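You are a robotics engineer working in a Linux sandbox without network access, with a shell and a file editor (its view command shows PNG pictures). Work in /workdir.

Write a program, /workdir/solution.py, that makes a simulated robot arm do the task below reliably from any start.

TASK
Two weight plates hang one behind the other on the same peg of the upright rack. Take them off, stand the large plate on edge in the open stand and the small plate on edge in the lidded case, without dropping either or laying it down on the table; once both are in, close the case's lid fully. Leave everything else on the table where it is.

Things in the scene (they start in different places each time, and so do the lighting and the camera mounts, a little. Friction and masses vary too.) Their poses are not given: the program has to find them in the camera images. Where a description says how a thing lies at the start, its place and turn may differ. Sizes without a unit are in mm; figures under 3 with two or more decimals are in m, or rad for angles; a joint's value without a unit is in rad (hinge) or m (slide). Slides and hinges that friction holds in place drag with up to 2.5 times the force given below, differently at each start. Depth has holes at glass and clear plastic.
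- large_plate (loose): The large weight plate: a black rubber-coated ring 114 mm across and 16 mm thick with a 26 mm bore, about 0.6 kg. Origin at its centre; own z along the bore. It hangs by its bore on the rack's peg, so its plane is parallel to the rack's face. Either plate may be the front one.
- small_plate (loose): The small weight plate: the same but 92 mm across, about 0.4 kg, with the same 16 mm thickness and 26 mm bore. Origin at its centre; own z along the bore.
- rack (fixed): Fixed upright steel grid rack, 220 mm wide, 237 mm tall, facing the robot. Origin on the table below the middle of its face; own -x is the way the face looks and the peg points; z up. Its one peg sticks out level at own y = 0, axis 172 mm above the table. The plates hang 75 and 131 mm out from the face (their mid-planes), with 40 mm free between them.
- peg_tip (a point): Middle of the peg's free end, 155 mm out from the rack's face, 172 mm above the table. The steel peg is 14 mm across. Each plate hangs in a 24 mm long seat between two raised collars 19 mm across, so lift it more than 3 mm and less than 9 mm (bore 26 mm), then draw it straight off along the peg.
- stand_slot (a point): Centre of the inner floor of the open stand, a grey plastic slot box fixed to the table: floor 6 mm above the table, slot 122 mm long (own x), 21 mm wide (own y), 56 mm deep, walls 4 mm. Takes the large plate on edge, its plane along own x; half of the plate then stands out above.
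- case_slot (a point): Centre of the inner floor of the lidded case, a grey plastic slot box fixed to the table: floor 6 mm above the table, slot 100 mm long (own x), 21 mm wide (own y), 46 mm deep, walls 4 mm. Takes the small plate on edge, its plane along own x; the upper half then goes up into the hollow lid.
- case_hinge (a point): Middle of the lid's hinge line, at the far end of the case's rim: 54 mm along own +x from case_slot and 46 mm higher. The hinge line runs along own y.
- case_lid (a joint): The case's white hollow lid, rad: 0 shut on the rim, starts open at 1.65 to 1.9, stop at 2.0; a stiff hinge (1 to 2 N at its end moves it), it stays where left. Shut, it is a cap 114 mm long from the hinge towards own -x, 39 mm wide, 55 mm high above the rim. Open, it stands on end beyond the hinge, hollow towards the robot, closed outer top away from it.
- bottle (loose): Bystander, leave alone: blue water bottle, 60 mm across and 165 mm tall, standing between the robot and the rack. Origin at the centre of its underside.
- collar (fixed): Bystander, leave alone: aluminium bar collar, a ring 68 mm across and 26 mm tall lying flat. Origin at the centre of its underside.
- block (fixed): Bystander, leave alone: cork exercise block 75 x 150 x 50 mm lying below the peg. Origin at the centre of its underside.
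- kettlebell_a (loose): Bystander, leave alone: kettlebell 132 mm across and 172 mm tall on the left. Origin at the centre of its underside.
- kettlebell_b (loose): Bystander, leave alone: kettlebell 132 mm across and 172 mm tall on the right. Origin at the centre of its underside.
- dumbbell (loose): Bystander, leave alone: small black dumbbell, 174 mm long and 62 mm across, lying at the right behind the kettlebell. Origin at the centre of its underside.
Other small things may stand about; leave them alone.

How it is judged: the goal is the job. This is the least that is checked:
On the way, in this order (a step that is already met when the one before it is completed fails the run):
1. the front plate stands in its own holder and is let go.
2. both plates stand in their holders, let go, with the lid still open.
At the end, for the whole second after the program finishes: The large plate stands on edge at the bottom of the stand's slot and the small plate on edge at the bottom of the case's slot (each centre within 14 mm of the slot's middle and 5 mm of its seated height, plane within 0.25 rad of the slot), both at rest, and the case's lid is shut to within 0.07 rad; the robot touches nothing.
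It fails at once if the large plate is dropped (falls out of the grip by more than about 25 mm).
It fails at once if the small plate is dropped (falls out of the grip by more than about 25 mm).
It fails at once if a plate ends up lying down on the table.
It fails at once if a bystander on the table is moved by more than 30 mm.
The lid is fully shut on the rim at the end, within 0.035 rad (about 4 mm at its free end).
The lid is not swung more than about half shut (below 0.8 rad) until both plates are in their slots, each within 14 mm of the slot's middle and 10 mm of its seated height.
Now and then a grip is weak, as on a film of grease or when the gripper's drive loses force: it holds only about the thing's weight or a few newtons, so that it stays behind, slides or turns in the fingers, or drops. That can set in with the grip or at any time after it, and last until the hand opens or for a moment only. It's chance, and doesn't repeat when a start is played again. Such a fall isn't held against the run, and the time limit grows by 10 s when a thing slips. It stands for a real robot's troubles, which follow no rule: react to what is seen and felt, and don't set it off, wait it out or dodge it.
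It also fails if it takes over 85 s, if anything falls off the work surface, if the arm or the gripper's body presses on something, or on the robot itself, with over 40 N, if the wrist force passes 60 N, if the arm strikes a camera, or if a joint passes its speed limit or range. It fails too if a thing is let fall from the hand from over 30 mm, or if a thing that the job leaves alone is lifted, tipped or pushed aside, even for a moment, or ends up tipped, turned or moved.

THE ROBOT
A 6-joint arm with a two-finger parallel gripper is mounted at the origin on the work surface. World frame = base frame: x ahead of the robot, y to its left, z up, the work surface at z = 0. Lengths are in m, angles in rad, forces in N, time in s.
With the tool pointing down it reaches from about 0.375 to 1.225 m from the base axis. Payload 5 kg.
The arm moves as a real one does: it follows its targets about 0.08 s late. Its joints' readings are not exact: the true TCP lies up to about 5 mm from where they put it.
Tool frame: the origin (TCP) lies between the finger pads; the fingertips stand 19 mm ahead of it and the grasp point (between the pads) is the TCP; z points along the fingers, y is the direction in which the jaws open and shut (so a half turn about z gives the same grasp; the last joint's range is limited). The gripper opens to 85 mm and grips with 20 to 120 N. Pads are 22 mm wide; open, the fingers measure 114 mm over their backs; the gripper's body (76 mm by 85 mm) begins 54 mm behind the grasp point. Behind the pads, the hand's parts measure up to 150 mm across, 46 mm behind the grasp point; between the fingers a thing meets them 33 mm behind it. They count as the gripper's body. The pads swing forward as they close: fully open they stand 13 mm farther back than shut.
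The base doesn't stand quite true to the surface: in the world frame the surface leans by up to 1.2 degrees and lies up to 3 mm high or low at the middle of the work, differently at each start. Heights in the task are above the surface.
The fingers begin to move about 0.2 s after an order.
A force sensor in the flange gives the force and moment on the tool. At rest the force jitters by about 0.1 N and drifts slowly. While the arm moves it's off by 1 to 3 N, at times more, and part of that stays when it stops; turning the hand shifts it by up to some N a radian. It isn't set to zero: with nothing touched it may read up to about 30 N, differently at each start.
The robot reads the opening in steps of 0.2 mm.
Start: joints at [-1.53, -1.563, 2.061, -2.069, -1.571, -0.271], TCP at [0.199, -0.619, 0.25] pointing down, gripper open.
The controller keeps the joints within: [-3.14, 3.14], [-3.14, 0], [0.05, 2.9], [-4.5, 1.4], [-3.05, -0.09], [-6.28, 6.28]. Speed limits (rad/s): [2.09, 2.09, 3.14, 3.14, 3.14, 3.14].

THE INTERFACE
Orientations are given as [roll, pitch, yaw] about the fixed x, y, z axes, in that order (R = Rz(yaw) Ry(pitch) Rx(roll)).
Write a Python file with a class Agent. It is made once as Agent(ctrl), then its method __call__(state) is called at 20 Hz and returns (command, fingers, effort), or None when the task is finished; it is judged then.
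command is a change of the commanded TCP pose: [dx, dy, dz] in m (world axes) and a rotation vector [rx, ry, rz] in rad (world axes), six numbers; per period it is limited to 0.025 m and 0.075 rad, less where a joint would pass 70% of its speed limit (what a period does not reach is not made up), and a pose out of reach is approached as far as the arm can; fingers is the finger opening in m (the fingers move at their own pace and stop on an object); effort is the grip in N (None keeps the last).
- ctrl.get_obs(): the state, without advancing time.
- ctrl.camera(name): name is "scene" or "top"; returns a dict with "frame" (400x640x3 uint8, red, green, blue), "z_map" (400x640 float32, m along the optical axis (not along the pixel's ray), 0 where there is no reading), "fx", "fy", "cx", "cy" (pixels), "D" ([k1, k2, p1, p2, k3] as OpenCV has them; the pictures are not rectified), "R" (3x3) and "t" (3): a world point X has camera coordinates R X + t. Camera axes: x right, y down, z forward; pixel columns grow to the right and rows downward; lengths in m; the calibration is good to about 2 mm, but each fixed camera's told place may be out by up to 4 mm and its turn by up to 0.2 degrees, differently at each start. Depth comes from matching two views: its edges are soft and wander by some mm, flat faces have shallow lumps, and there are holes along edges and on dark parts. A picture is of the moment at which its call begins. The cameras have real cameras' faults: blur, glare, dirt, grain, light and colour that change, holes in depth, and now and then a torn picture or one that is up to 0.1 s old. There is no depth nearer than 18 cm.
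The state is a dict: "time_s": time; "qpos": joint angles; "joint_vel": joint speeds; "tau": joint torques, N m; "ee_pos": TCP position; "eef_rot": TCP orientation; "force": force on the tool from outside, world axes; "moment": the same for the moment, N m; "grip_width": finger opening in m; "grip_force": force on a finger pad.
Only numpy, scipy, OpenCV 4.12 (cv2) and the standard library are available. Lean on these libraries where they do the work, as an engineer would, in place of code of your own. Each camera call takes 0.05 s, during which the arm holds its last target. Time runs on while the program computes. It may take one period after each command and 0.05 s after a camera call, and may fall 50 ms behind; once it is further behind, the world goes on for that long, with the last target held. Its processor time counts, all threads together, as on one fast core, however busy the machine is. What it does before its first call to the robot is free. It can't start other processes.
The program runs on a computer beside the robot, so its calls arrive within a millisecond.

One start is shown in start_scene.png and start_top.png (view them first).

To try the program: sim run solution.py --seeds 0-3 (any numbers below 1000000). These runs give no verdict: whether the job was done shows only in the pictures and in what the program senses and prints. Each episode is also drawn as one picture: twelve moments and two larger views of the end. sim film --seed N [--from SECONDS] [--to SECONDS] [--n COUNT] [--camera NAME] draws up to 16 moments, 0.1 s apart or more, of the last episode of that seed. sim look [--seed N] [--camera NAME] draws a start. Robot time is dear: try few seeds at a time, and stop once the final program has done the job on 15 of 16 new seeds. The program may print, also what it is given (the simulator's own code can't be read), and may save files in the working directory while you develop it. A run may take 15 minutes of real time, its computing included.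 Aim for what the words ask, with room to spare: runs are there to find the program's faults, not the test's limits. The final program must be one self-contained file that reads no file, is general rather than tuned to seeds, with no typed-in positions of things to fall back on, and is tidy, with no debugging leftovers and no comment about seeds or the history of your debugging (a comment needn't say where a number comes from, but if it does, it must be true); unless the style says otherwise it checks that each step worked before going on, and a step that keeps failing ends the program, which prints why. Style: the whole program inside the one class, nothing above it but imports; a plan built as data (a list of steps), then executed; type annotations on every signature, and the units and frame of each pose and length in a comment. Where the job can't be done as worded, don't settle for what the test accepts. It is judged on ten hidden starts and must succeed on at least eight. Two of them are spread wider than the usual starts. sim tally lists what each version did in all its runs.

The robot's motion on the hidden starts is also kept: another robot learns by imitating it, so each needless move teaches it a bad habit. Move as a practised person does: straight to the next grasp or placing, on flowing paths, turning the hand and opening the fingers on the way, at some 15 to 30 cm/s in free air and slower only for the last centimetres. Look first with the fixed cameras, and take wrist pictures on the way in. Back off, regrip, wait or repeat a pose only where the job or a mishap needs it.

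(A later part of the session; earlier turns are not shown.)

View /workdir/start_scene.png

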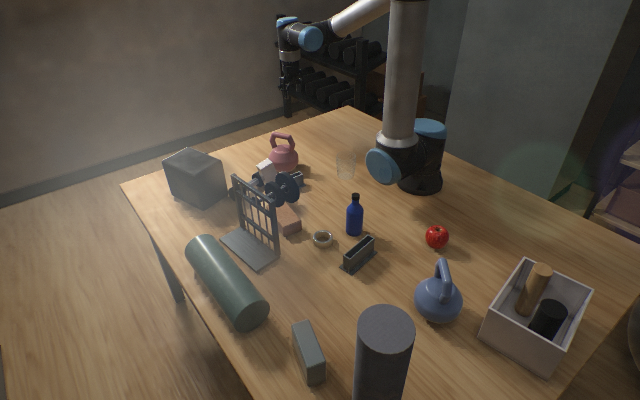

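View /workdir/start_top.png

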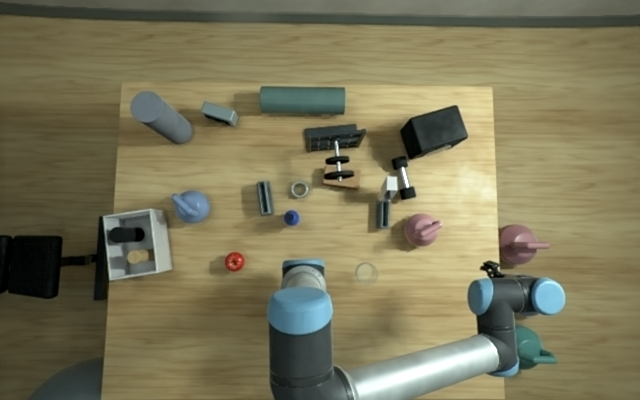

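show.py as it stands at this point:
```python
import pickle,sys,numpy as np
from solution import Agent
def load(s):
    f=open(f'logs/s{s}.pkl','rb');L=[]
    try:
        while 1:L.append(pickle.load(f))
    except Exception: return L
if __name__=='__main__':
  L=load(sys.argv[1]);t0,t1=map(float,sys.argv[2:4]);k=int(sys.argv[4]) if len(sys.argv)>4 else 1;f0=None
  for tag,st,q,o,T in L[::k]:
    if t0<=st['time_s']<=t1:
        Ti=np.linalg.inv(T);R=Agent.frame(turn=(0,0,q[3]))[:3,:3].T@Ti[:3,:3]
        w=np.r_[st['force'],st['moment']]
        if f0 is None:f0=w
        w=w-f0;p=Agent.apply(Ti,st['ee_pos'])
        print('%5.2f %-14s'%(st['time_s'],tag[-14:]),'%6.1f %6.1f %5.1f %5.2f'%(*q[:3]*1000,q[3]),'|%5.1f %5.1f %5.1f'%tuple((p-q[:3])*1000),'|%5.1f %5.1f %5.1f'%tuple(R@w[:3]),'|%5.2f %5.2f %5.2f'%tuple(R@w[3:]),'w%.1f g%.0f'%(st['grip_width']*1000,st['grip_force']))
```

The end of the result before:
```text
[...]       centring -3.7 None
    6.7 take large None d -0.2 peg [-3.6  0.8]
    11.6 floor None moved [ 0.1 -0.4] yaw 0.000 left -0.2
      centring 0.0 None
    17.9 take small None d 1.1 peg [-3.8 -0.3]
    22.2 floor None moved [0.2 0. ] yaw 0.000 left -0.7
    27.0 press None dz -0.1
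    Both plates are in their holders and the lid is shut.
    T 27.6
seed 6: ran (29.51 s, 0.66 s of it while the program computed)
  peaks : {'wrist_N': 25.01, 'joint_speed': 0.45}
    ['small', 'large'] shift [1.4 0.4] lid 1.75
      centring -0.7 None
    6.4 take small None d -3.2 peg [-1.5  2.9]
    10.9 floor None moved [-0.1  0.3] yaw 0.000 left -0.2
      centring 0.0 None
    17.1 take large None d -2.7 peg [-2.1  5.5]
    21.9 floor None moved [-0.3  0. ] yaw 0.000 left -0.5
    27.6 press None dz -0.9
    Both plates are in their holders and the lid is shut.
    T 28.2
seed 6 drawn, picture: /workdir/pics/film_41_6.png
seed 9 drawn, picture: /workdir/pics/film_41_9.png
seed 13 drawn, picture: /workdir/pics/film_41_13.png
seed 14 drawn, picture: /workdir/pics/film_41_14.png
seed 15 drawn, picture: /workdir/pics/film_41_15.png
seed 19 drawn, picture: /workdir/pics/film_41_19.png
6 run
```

```bash
cd /workdir; python3 show.py 15 4.7 6.3; python3 show.py 15 7.0 8.1; echo; python3 show.py 9 4.7 5.6; cat > pk.py <<'E'
import sys,itertools,numpy as np
from show import load
for s in sys.argv[1:]:
    L=load(s);f0=L[0][1]['force'];o=[]
    for t,g in itertools.groupby(L,key=lambda l:l[0].replace('/stop','')):
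        g=list(g);m=max(np.linalg.norm(l[1]['force']-f0) for l in g)
        if m>13:o.append('%s@%.1f:%.0f'%(t.split('/')[-1],g[0][1]['time_s'],m))
    print(s,*o)
E
python3 pk.py 9 13 14 15 19 6
```

```text
 4.72 take/grip/grip  581.8    5.3 210.0 -1.86 | -0.2   0.0   0.4 |  0.0   0.0   0.0 | 0.00  0.00  0.00 w41.1 g0
 4.78 take/grip/grip  581.8    5.3 210.0 -1.86 | -0.2   0.0  -0.2 |  0.1  -0.3   0.4 | 0.01  0.01  0.00 w41.1 g0
 4.83 take/grip/grip  581.8    5.3 210.0 -1.86 | -0.1   0.0  -0.2 | -0.0  -0.4   0.8 | 0.01  0.01  0.00 w41.1 g0
 4.88 take/grip/grip  581.8    5.3 210.0 -1.86 | -0.0   0.0  -0.1 | -0.1   0.1   0.9 | 0.01  0.01  0.01 w41.1 g0
 4.92 take/grip/grip  581.8    5.3 210.0 -1.86 | -0.0   0.0  -0.0 |  0.0  -0.2   0.7 | 0.00  0.01  0.01 w38.2 g0
 4.97 take/grip/grip  581.8    5.3 210.0 -1.86 |  0.0   0.0  -0.0 |  0.0  -0.4   0.8 | 0.01  0.00  0.01 w35.2 g0
 5.03 take/grip/grip  581.8    5.3 210.0 -1.86 |  0.0   0.0  -0.0 |  0.1  -0.3   0.9 | 0.01  0.00  0.00 w32.2 g0
 5.08 take/grip/grip  581.8    5.3 210.0 -1.86 | -0.0   0.0  -0.0 |  0.1  -0.0   1.0 | 0.01  0.00  0.00 w29.1 g0
 5.12 take/grip/grip  581.8    5.3 210.0 -1.86 |  0.0   0.0  -0.0 |  0.0  -0.2   0.9 | 0.01 -0.00  0.01 w26.1 g0
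 5.17 take/grip/grip  581.8    5.3 210.0 -1.86 |  0.0   0.0  -0.0 |  0.0  -0.3   0.9 | 0.01 -0.00  0.01 w23.1 g0
 5.22 take/grip/grip  579.7    6.0 210.0 -1.86 |  2.1  -0.6  -0.0 | -0.2  -2.8   3.7 |-0.74  0.09 -0.00 w20.2 g1
 5.28 take/grip/grip  579.4    6.1 210.0 -1.86 |  2.1  -0.5   0.1 | -0.4  -5.6   8.4 |-1.83  0.22 -0.02 w17.2 g5
 5.33 take/grip/grip  579.8    6.0 210.0 -1.86 |  0.7  -0.2   0.1 | -0.9   7.0   3.1 | 2.34  0.36  0.05 w15.6 g20
 5.38 draw_off/glide  579.8    6.0 210.8 -1.86 |  0.2  -0.1  -0.5 |  0.6   3.0   1.2 | 1.06 -0.10  0.00 w15.6 g20
 5.42 draw_off/glide  579.8    6.0 212.0 -1.86 |  0.2  -0.1  -1.7 |  0.5   3.1  -0.6 | 0.99 -0.04  0.01 w15.6 g20
 5.47 draw_off/glide  579.8    6.0 213.2 -1.86 | -0.1  -0.0  -2.6 |  0.3  -0.2  -5.1 | 0.10  0.02  0.01 w15.6 g20
 5.53 draw_off/glide  579.8    6.0 214.3 -1.86 | -0.2   0.0  -3.0 |  0.3  -0.7  -1.2 |-0.10 -0.01  0.00 w15.6 g20
 5.58 draw_off/glide  579.8    6.0 215.5 -1.86 | -0.2   0.0  -3.1 | -0.2  -1.3  -1.7 |-0.19 -0.02 -0.01 w15.6 g20
 5.62 draw_off/glide  579.8    6.0 216.3 -1.86 | -0.2   0.0  -2.6 |  0.1  -1.3  -1.8 |-0.21 -0.01 -0.00 w15.6 g20
 5.67 /take/draw_off  579.8    6.0 216.3 -1.86 | -0.2   0.1  -1.5 |  0.3  -1.1  -1.4 |-0.27 -0.01 -0.00 w15.6 g20
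 5.72 /take/draw_off  579.8    6.0 216.3 -1.86 | -0.1   0.1  -0.6 |  0.3  -1.6  -0.9 |-0.36 -0.01 -0.00 w15.6 g20
 5.78 /take/draw_off  579.8    6.0 216.3 -1.86 | -0.1   0.0  -0.2 |  0.3  -1.5  -0.7 |-0.33 -0.01 -0.01 w15.6 g20
 5.83 /take/draw_off  579.8    6.0 216.3 -1.86 | -0.1   0.0  -0.2 |  0.5  -1.1  -1.1 |-0.16 -0.01 -0.01 w15.6 g20
 5.88 e/open_fingers  579.8    6.0 216.3 -1.86 | -0.1   0.0  -0.2 |  0.2  -1.1  -0.9 |-0.15  0.01 -0.00 w15.6 g20
 5.92 e/open_fingers  579.8    6.0 216.3 -1.86 | -0.1   0.0  -0.2 |  0.5  -1.0  -0.7 |-0.16  0.01  0.00 w15.6 g20
 5.97 e/open_fingers  579.8    6.0 216.3 -1.86 | -0.1   0.0  -0.2 |  0.4  -1.2  -0.6 |-0.17  0.01 -0.01 w15.6 g20
 6.03 e/open_fingers  579.8    6.0 216.3 -1.86 | -0.1   0.0  -0.1 |  0.2  -1.3  -0.4 |-0.17  0.01 -0.01 w15.6 g20
 6.08 e/open_fingers  579.8    6.0 216.3 -1.86 | -0.1   0.0  -0.2 |  0.2  -1.3  -0.6 |-0.18  0.00 -0.01 w15.6 g20
 6.12 e/open_fingers  579.8    6.0 216.3 -1.86 | -0.1   0.0  -0.1 |  0.2  -0.5   0.5 | 0.01  0.02 -0.01 w21.4 g0
 6.17 e/open_fingers  579.8    6.0 216.3 -1.86 | -0.0   0.0  -0.0 |  0.2  -0.6   0.8 | 0.02  0.01 -0.00 w28.8 g0
 6.22 ke/take/follow  579.7    6.0 215.6 -1.86 |  0.1  -0.0   0.7 |  0.2  -0.6   0.8 | 0.01  0.01 -0.00 w36.2 g0
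 6.28 ke/take/follow  579.4    6.1 214.0 -1.86 |  0.4  -0.1   2.3 |  0.2  -0.3   1.3 | 0.02  0.01  0.00 w40.8 g0
 7.03 take/grip/grip  578.8    6.2 210.0 -1.86 |  0.0   0.0  -0.0 |  0.0   0.0   0.0 | 0.00  0.00  0.00 w20.2 g0
 7.08 take/grip/grip  579.4    6.1 210.0 -1.86 | -0.6   0.2   0.0 | -0.0   0.9   0.8 | 0.21  0.05  0.01 w17.2 g0
 7.12 take/grip/grip  579.1    6.1 210.0 -1.86 | -0.2   0.1   0.1 |  0.1  -6.5   5.6 |-1.98 -0.12 -0.02 w15.6 g23
 7.17 take/grip/grip  578.6    6.3 210.0 -1.86 |  0.3  -0.1   0.0 |  0.7 -10.0   9.4 |-3.15 -0.16 -0.03 w15.6 g23
 7.22 take/grip/grip  578.3    6.4 210.0 -1.86 |  0.6  -0.2   0.0 |  0.7  -7.1   7.3 |-2.27 -0.16 -0.03 w15.6 g23
 7.28 draw_off/glide  578.3    6.4 210.8 -1.86 |  0.4  -0.1  -0.7 |  0.7  -1.8   3.5 |-0.65 -0.12 -0.01 w15.6 g23
 7.33 draw_off/glide  578.3    6.4 212.0 -1.86 |  0.3  -0.1  -1.7 |  0.4   3.4  -2.2 | 0.96 -0.00  0.01 w15.6 g22
 7.38 draw_off/glide  578.3    6.4 213.2 -1.86 |  0.1  -0.1  -2.5 |  0.3   3.1  -2.2 | 0.85 -0.01  0.02 w15.6 g22
 7.42 draw_off/glide  578.3    6.4 214.3 -1.86 |  0.1  -0.1  -2.8 |  0.2   3.1  -2.4 | 0.82 -0.01  0.01 w15.6 g21
 7.47 draw_off/glide  578.3    6.4 215.5 -1.86 |  0.1  -0.1  -2.8 | -0.0   2.3  -1.8 | 0.74 -0.01  0.01 w15.6 g20
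 7.53 draw_off/glide  578.3    6.4 216.3 -1.86 |  0.1  -0.1  -2.4 | -0.1   2.2  -1.8 | 0.71 -0.01  0.01 w15.6 g20
 7.58 /take/draw_off  578.3    6.4 216.3 -1.86 |  0.1  -0.1  -1.2 |  0.2   1.7  -1.9 | 0.62 -0.01  0.01 w15.6 g20
 7.62 /take/draw_off  578.3    6.4 216.3 -1.86 |  0.1  -0.0  -0.4 |  0.4   1.7  -1.3 | 0.50 -0.00  0.01 w15.6 g20
 7.67 /take/draw_off  578.3    6.4 216.3 -1.86 |  0.1  -0.0   0.0 |  0.3   1.5  -1.7 | 0.56 -0.01  0.01 w15.6 g20
 7.72 /take/draw_off  578.3    6.4 216.3 -1.86 |  0.1  -0.0   0.1 |  0.1   2.2  -1.9 | 0.69 -0.00  0.01 w15.6 g20
 7.78 e/open_fingers  578.3    6.4 216.3 -1.86 |  0.1  -0.0   0.1 |  0.1   2.4  -1.6 | 0.72  0.01  0.01 w15.6 g20
 7.83 e/open_fingers  578.3    6.4 216.3 -1.86 |  0.1  -0.0   0.1 |  0.1   2.3  -1.6 | 0.70  0.01  0.01 w15.6 g20
 7.88 e/open_fingers  578.3    6.4 216.3 -1.86 |  0.1  -0.0   0.1 | -0.0   2.3  -1.5 | 0.70  0.00  0.00 w15.6 g20
 7.92 e/open_fingers  578.3    6.4 216.3 -1.86 |  0.1  -0.0   0.1 | -0.1   2.3  -1.3 | 0.69  0.00  0.01 w15.6 g20
 7.97 e/open_fingers  578.3    6.4 216.3 -1.86 |  0.1  -0.0   0.1 |  0.0   1.9  -1.6 | 0.69  0.00  0.01 w15.6 g20
 8.03 e/open_fingers  578.3    6.4 216.3 -1.86 |  0.1  -0.0   0.0 | -0.2  -0.1  -0.1 |-0.00 -0.00  0.00 w21.4 g0
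 8.07 e/open_fingers  578.3    6.4 216.3 -1.86 |  0.0  -0.0  -0.0 |  0.1  -0.2  -0.2 | 0.00  0.00 -0.01 w28.8 g0

 4.71 take/grip/grip  566.8   21.6 206.0 -1.62 | -0.1   0.0   2.2 |  0.0   0.0   0.0 | 0.00  0.00  0.00 w41.1 g0
 4.76 take/grip/grip  566.8   21.6 206.0 -1.62 | -0.2   0.0   0.4 |  0.8  -0.3  -0.1 |-0.01  0.01 -0.00 w41.1 g0
 4.81 take/grip/grip  566.8   21.6 206.0 -1.62 | -0.2   0.0  -0.2 | -0.0  -0.7   0.5 | 0.01  0.01  0.01 w41.1 g0
 4.86 take/grip/grip  566.8   21.6 206.0 -1.62 | -0.1   0.0  -0.2 | -0.1  -0.8   0.7 | 0.00  0.00  0.01 w41.1 g0
 4.91 take/grip/grip  566.8   21.6 206.0 -1.62 | -0.0   0.0  -0.1 | -0.4  -0.7   0.9 | 0.00  0.01  0.01 w41.1 g0
 4.96 take/grip/grip  566.8   21.6 206.0 -1.62 | -0.0  -0.0  -0.0 |  0.0  -1.1   0.8 | 0.01  0.01  0.01 w38.2 g0
 5.01 take/grip/grip  566.8   21.6 206.0 -1.62 |  0.0  -0.0  -0.0 | -0.1  -1.0   0.8 | 0.01  0.01  0.01 w35.2 g0
 5.06 take/grip/grip  566.8   21.6 206.0 -1.62 | -0.0  -0.0  -0.0 |  0.0  -0.8   0.8 | 0.00  0.01  0.01 w32.2 g0
 5.11 take/grip/grip  564.3   21.7 206.0 -1.62 |  2.5  -0.1   0.0 | -0.1  -1.5   1.5 |-0.20  0.00  0.00 w29.1 g0
 5.16 take/grip/grip  561.4   21.9 206.0 -1.62 |  5.1  -0.3   0.2 | -0.8 -10.1  13.0 |-2.92  0.32 -0.03 w26.3 g5
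 5.21 take/grip/grip  559.8   21.9 206.0 -1.62 |  5.2  -0.3   0.3 |  0.1   0.2   1.1 | 0.11 -0.00  0.01 w23.3 g0
 5.26 take/grip/grip  559.8   21.9 206.0 -1.62 |  2.8  -0.2   0.1 |  0.5  -1.2   0.1 |-0.05  0.00  0.01 w20.2 g0
 5.31 take/grip/grip  559.8   21.9 206.0 -1.62 |  0.9  -0.0   0.0 |  0.2  -1.2  -0.4 |-0.13  0.01 -0.00 w17.2 g0
 5.36 draw_off/glide  559.8   21.9 206.8 -1.62 |  0.2  -0.0  -0.7 |  0.3  -2.0   2.5 |-0.48 -0.12 -0.01 w15.4 g22
 5.41 draw_off/glide  559.8   21.9 208.0 -1.62 |  0.0  -0.0  -1.8 |  0.5   0.3  -0.2 | 0.17 -0.09  0.00 w15.4 g22
 5.46 draw_off/glide  559.8   21.9 209.2 -1.62 | -0.2   0.0  -2.7 |  0.3  -0.2  -4.4 |-0.02  0.03  0.00 w15.4 g22
 5.51 draw_off/glide  559.8   21.9 210.3 -1.62 | -0.3   0.1  -3.1 | -0.2  -1.1  -4.0 |-0.03  0.02 -0.00 w15.4 g22
 5.56 draw_off/glide  559.8   21.9 211.5 -1.62 | -0.3   0.1  -3.2 |  0.1  -0.6  -4.3 |-0.00  0.01 -0.00 w15.4 g22
9 grip@4.7:16 lower_to_floor@9.7:27 open_fingers@11.7:36 press_lid@27.6:35 glide@28.9:47
13 open_fingers@21.7:19 press_lid@25.4:16 glide@26.4:26
14 open_fingers@10.7:15 press_lid@26.5:27 glide@27.5:41
15 grip@6.5:13 grip@8.4:17 open_fingers@25.2:16 press_lid@28.7:26 glide@29.9:37
19 open_fingers@22.2:20 press_lid@26.0:21 glide@27.0:34
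6 lower_to_floor@20.4:13 open_fingers@21.9:15 press_lid@26.6:23 glide@27.6:33
```

```bash
cd /workdir; cp log log_c; python3 show.py 9 9.7 12.0; python3 show.py 9 26.4 29.1 2 | tail -28
```

```text
 9.71 lower_to_floor  461.0  215.0 129.0 -0.10 | -0.3  -0.0   4.8 |  0.0   0.0   0.0 | 0.00  0.00  0.00 w15.4 g22
 9.76 lower_to_floor  461.0  215.0 126.5 -0.10 | -0.2  -0.0   5.6 | -0.1   0.2   0.1 |-0.01 -0.02 -0.00 w15.4 g22
 9.81 lower_to_floor  461.0  215.0 124.0 -0.10 | -0.2  -0.0   5.7 |  0.1  -0.3  -0.8 |-0.01 -0.01  0.00 w15.4 g22
 9.86 lower_to_floor  461.0  215.0 121.5 -0.10 | -0.3  -0.0   5.7 |  0.5  -0.7  -0.1 |-0.01 -0.00 -0.01 w15.4 g22
 9.91 lower_to_floor  461.0  215.0 119.0 -0.10 | -0.3  -0.0   5.7 |  0.6  -0.1  -0.5 |-0.02 -0.00 -0.01 w15.4 g22
 9.96 lower_to_floor  461.0  215.0 116.5 -0.10 | -0.3  -0.0   5.7 |  0.4   0.2  -1.3 |-0.02 -0.01 -0.00 w15.4 g22
10.01 lower_to_floor  461.0  215.0 114.0 -0.10 | -0.3  -0.0   5.6 | -0.2   1.0  -1.9 |-0.02 -0.01 -0.00 w15.4 g22
10.06 lower_to_floor  461.0  215.0 111.6 -0.10 | -0.3  -0.0   5.5 | -0.5   0.5  -0.8 |-0.02 -0.01 -0.00 w15.4 g22
10.11 lower_to_floor  461.0  215.0 109.6 -0.10 | -0.3  -0.0   5.1 | -0.4  -0.1  -1.0 |-0.01 -0.01 -0.00 w15.4 g22
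10.16 lower_to_floor  461.0  215.0 107.9 -0.10 | -0.3  -0.0   4.4 | -0.5   0.2  -0.8 |-0.02 -0.00  0.00 w15.4 g22
10.21 lower_to_floor  461.0  215.0 106.4 -0.10 | -0.4  -0.0   3.7 | -0.2   0.7  -0.9 |-0.01 -0.01  0.01 w15.4 g22
10.26 lower_to_floor  461.0  215.0 105.0 -0.10 | -0.4  -0.0   3.2 |  0.2   0.5  -1.5 |-0.01 -0.01 -0.01 w15.4 g22
10.31 lower_to_floor  461.0  215.0 103.6 -0.10 | -0.4  -0.0   3.0 |  0.4   0.0  -1.3 |-0.01 -0.01 -0.00 w15.4 g22
10.36 lower_to_floor  460.9  215.0 103.5 -0.10 | -0.3  -0.0   1.7 | -4.7   0.2   6.2 |-0.09  1.25 -0.02 w15.4 g23
10.41 _to_floor/stop  460.6  215.0 104.2 -0.10 |  0.0   0.0   0.0 |-15.5  -0.1  24.0 |-0.16  4.10 -0.02 w15.4 g25
10.46 _to_floor/stop  460.5  215.1 103.7 -0.10 |  0.0   0.0   0.0 |-15.9  -0.2  23.8 |-0.19  3.99 -0.04 w15.4 g25
10.51 _to_floor/stop  460.5  215.2 104.0 -0.10 |  0.0   0.0   0.0 | -9.6  -0.1  15.8 |-0.17  2.25 -0.03 w15.4 g24
10.56 _to_floor/stop  460.4  215.2 104.0 -0.10 |  0.0   0.0   0.0 |-10.4  -0.1  16.5 |-0.24  2.53 -0.04 w15.4 g24
10.61 _to_floor/stop  460.4  215.3 104.1 -0.10 |  0.0   0.0   0.0 | -8.5  -0.3  14.5 |-0.28  2.01 -0.05 w15.4 g24
10.66 _to_floor/stop  460.4  215.3 104.2 -0.10 |  0.0   0.0   0.0 | -7.7  -0.7  12.9 |-0.30  1.82 -0.05 w15.4 g24
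10.71 _to_floor/stop  460.4  215.3 104.2 -0.10 |  0.0   0.0   0.0 | -6.9  -0.7  11.9 |-0.31  1.59 -0.05 w15.4 g23
10.76 _to_floor/stop  460.3  215.3 104.3 -0.10 |  0.0   0.0   0.0 | -6.1  -0.8  11.2 |-0.32  1.39 -0.05 w15.4 g23
10.81 lower_to_floor  460.3  215.3 104.3 -0.10 |  0.1   0.0   0.0 | -5.6  -0.4  10.2 |-0.31  1.23 -0.05 w15.4 g23
10.86 lower_to_floor  460.2  215.3 104.3 -0.10 |  0.1   0.0   0.1 | -4.9  -0.5   9.6 |-0.30  1.08 -0.05 w15.4 g23
10.91 lower_to_floor  460.2  215.3 103.7 -0.10 |  0.1   0.0   0.6 | -1.4  -0.3   4.5 |-0.17  0.23 -0.03 w15.4 g22
10.96 lower_to_floor  460.1  215.3 102.3 -0.10 | -0.2  -0.0   1.7 | -2.1   0.6  -0.3 | 0.05  0.67  0.00 w15.4 g22
11.01 lower_to_floor  460.0  215.3 101.7 -0.10 | -0.3  -0.0   1.9 | -4.3   0.5   4.0 |-0.00  1.11 -0.00 w15.4 g22
11.06 lower_to_floor  460.0  215.3 100.3 -0.10 | -0.3   0.0   2.4 | -1.0   1.2  -1.2 | 0.11  0.20  0.00 w15.4 g22
11.11 lower_to_floor  460.0  215.3  99.0 -0.10 | -0.4  -0.0   2.6 | -3.1   0.9   1.2 |-0.01  0.83 -0.01 w15.4 g22
11.16 lower_to_floor  459.9  215.3  97.6 -0.10 | -0.4  -0.0   2.9 | -3.0   0.1   0.5 |-0.01  0.73 -0.01 w15.4 g22
11.21 lower_to_floor  459.9  215.3  96.2 -0.10 | -0.4  -0.0   2.9 | -2.2   0.2  -0.2 |-0.01  0.64 -0.01 w15.4 g22
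11.26 lower_to_floor  459.9  215.3  94.8 -0.10 | -0.4  -0.0   3.0 | -1.3   0.3   0.0 |-0.02  0.55 -0.00 w15.4 g22
11.31 lower_to_floor  459.8  215.3  93.6 -0.10 | -0.4  -0.0   2.8 | -1.8   0.0   0.0 |-0.01  0.48 -0.01 w15.4 g22
11.36 lower_to_floor  459.8  215.3  92.8 -0.10 | -0.4  -0.0   2.2 | -1.4  -0.4  -0.4 |-0.01  0.38 -0.01 w15.4 g22
11.41 lower_to_floor  459.8  215.3  92.3 -0.10 | -0.4  -0.0   1.5 | -0.6   0.2  -0.8 |-0.01  0.25 -0.01 w15.4 g22
11.46 lower_to_floor  459.8  215.3  91.8 -0.10 | -0.4  -0.0   1.0 | -0.2   0.1  -0.6 |-0.01  0.17 -0.00 w15.4 g22
11.51 lower_to_floor  459.8  215.3  91.3 -0.10 | -0.4  -0.0   0.9 | -0.6  -0.1  -0.5 |-0.02  0.20 -0.00 w15.4 g22
11.56 lower_to_floor  459.8  215.3  90.8 -0.10 | -0.4  -0.0   0.8 | -1.0   0.0   0.4 |-0.02  0.28 -0.01 w15.4 g22
11.61 _to_floor/stop  459.6  215.3  91.4 -0.10 |  0.0   0.0   0.0 |-12.0  -1.3  22.9 |-0.43  3.38 -0.05 w15.4 g25
11.66 open_fingers    459.6  215.3  91.4 -0.10 |  0.1   0.1  -0.1 |-18.6  -2.5  33.5 |-0.87  5.32 -0.08 w15.4 g26
11.71 open_fingers    459.6  215.3  91.4 -0.10 |  0.0   0.1   0.1 | -7.4  -1.4  13.5 |-0.52  2.14 -0.06 w15.4 g24
11.76 open_fingers    459.6  215.3  91.4 -0.10 | -0.1   0.0   0.1 | -4.2  -0.7   9.1 |-0.33  1.29 -0.04 w15.4 g23
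11.81 open_fingers    459.6  215.3  91.4 -0.10 | -0.1   0.0   0.1 | -4.4  -0.7   9.5 |-0.29  1.32 -0.04 w15.4 g23
11.86 open_fingers    459.6  215.3  91.4 -0.10 | -0.1   0.0   0.1 | -4.6  -0.7  10.2 |-0.30  1.39 -0.03 w15.4 g23
11.91 open_fingers    459.6  215.3  91.4 -0.10 | -0.0   0.0   0.0 | -0.1   0.1   3.4 |-0.01 -0.03  0.00 w21.3 g0
11.96 /go_over/glide  459.6  215.3  92.3 -0.10 | -0.0  -0.0  -0.9 | -0.0   0.2   3.3 |-0.01 -0.02  0.00 w28.7 g0
26.41 hut_lid/follow  550.7  206.1 177.2 -3.24 | 16.4  -1.6  -4.4 |  0.0   0.0   0.0 | 0.00  0.00  0.00 w-0.0 g2
26.51 hut_lid/follow  537.0  207.4 179.4 -3.24 | 17.0  -1.6  -2.3 |  1.1   0.6   2.9 | 0.01 -0.23  0.01 w-0.0 g2
26.61 hut_lid/follow  523.1  208.8 179.8 -3.24 | 17.1  -1.6  -0.2 |  1.2   0.2   1.4 | 0.04 -0.37  0.00 w-0.0 g2
26.71 hut_lid/follow  509.3  210.2 178.4 -3.24 | 17.1  -1.6   1.9 |  2.5   0.4   0.5 | 0.05 -0.55  0.01 w-0.0 g2
26.81 hut_lid/follow  495.7  211.5 175.3 -3.24 | 16.7  -1.6   4.0 |  3.1   2.9   1.4 | 0.06 -0.74  0.00 w-0.0 g2
26.91 hut_lid/follow  482.7  212.8 170.4 -3.24 | 16.1  -1.5   6.0 |  2.8   0.6   3.7 | 0.07 -0.90  0.01 w-0.0 g2
27.01 hut_lid/follow  470.4  214.0 163.9 -3.24 | 15.2  -1.4   7.9 |  3.4   0.6   2.9 | 0.09 -1.08  0.00 w-0.0 g2
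27.11 hut_lid/follow  459.0  215.1 155.9 -3.24 | 14.1  -1.3   9.7 |  3.2   1.6   1.7 | 0.10 -1.29  0.02 w-0.0 g2
27.21 hut_lid/follow  449.1  216.1 146.8 -3.24 | 12.4  -1.1  11.0 |  5.3   0.7   1.6 | 0.09 -1.49  0.01 w-0.0 g2
27.31 hut_lid/follow  444.1  216.6 141.3 -3.24 |  7.1  -0.6   7.6 |  6.6  -0.5   1.6 | 0.06 -1.73  0.02 w-0.0 g2
27.41 hut_lid/follow  441.0  216.9 137.4 -3.24 |  3.8  -0.3   4.8 |  5.9   1.3   0.4 | 0.05 -1.76  0.02 w-0.0 g2
27.51 hut_lid/follow  438.6  217.2 134.2 -3.24 |  2.9  -0.2   4.0 |  6.9   0.5   1.6 | 0.11 -1.78  0.01 w-0.0 g2
27.61 _lid/press_lid  438.6  217.2 133.2 -3.24 |  0.3  -0.0   1.6 |  6.8   0.7   0.3 | 0.05 -1.85  0.01 w-0.0 g2
27.71 _lid/press_lid  438.6  217.2 132.2 -3.24 | -0.1   0.0   1.2 |  7.1   0.3   0.7 | 0.14 -1.82  0.01 w-0.0 g2
27.81 _lid/press_lid  438.6  217.2 131.2 -3.24 | -0.1   0.0   1.2 |  6.7   0.6   0.9 | 0.13 -1.85  0.01 w-0.0 g2
27.91 _lid/press_lid  438.6  217.2 130.2 -3.24 | -0.1   0.0   1.2 |  7.3   0.7   0.7 | 0.13 -1.89 -0.00 w-0.0 g2
28.01 _lid/press_lid  438.6  217.2 129.2 -3.24 | -0.1   0.0   1.2 |  7.5   0.9   0.8 | 0.13 -1.93  0.01 w-0.0 g2
28.11 _lid/press_lid  438.6  217.2 128.2 -3.24 | -0.1   0.0   1.2 |  8.1   1.1   1.0 | 0.14 -1.96  0.01 w-0.0 g2
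28.21 _lid/press_lid  438.6  217.2 127.2 -3.24 | -0.1   0.0   1.2 |  7.8   1.0   1.2 | 0.13 -2.01  0.01 w-0.0 g2
28.31 _lid/press_lid  438.6  217.2 126.2 -3.24 | -0.1   0.0   1.2 |  7.4   0.6   1.1 | 0.14 -2.04  0.01 w-0.0 g2
28.41 _lid/press_lid  438.6  217.2 125.2 -3.24 | -0.1   0.0   1.2 |  7.7   0.6   1.7 | 0.14 -2.10  0.00 w-0.0 g2
28.51 _lid/press_lid  438.6  217.2 124.2 -3.24 | -0.1   0.0   1.2 |  8.2   1.0   1.7 | 0.15 -2.15  0.00 w-0.0 g2
28.61 _lid/press_lid  438.6  217.2 123.2 -3.24 | -0.2   0.0   1.2 |  8.4   0.6   1.2 | 0.14 -2.23  0.02 w-0.0 g2
28.71 _lid/press_lid  438.6  217.2 122.2 -3.24 | -0.2   0.0   1.2 |  8.7   0.6   2.0 | 0.15 -2.34 -0.00 w-0.0 g2
28.81 press_lid/stop  438.4  217.2 122.5 -3.24 |  0.0   0.0   0.0 | 21.2   3.4  23.1 | 0.81 -5.92  0.00 w0.0 g13
28.91 shut_lid/glide  438.4  217.2 125.9 -3.24 | -0.1   0.1  -3.2 | 15.7   3.8  11.6 | 0.89 -4.26  0.00 w0.0 g7
29.01 shut_lid/glide  438.4  217.2 135.9 -3.24 | -0.2  -0.0 -10.8 |  4.4   1.2  -4.1 | 0.13 -0.94  0.01 w0.0 g0
```

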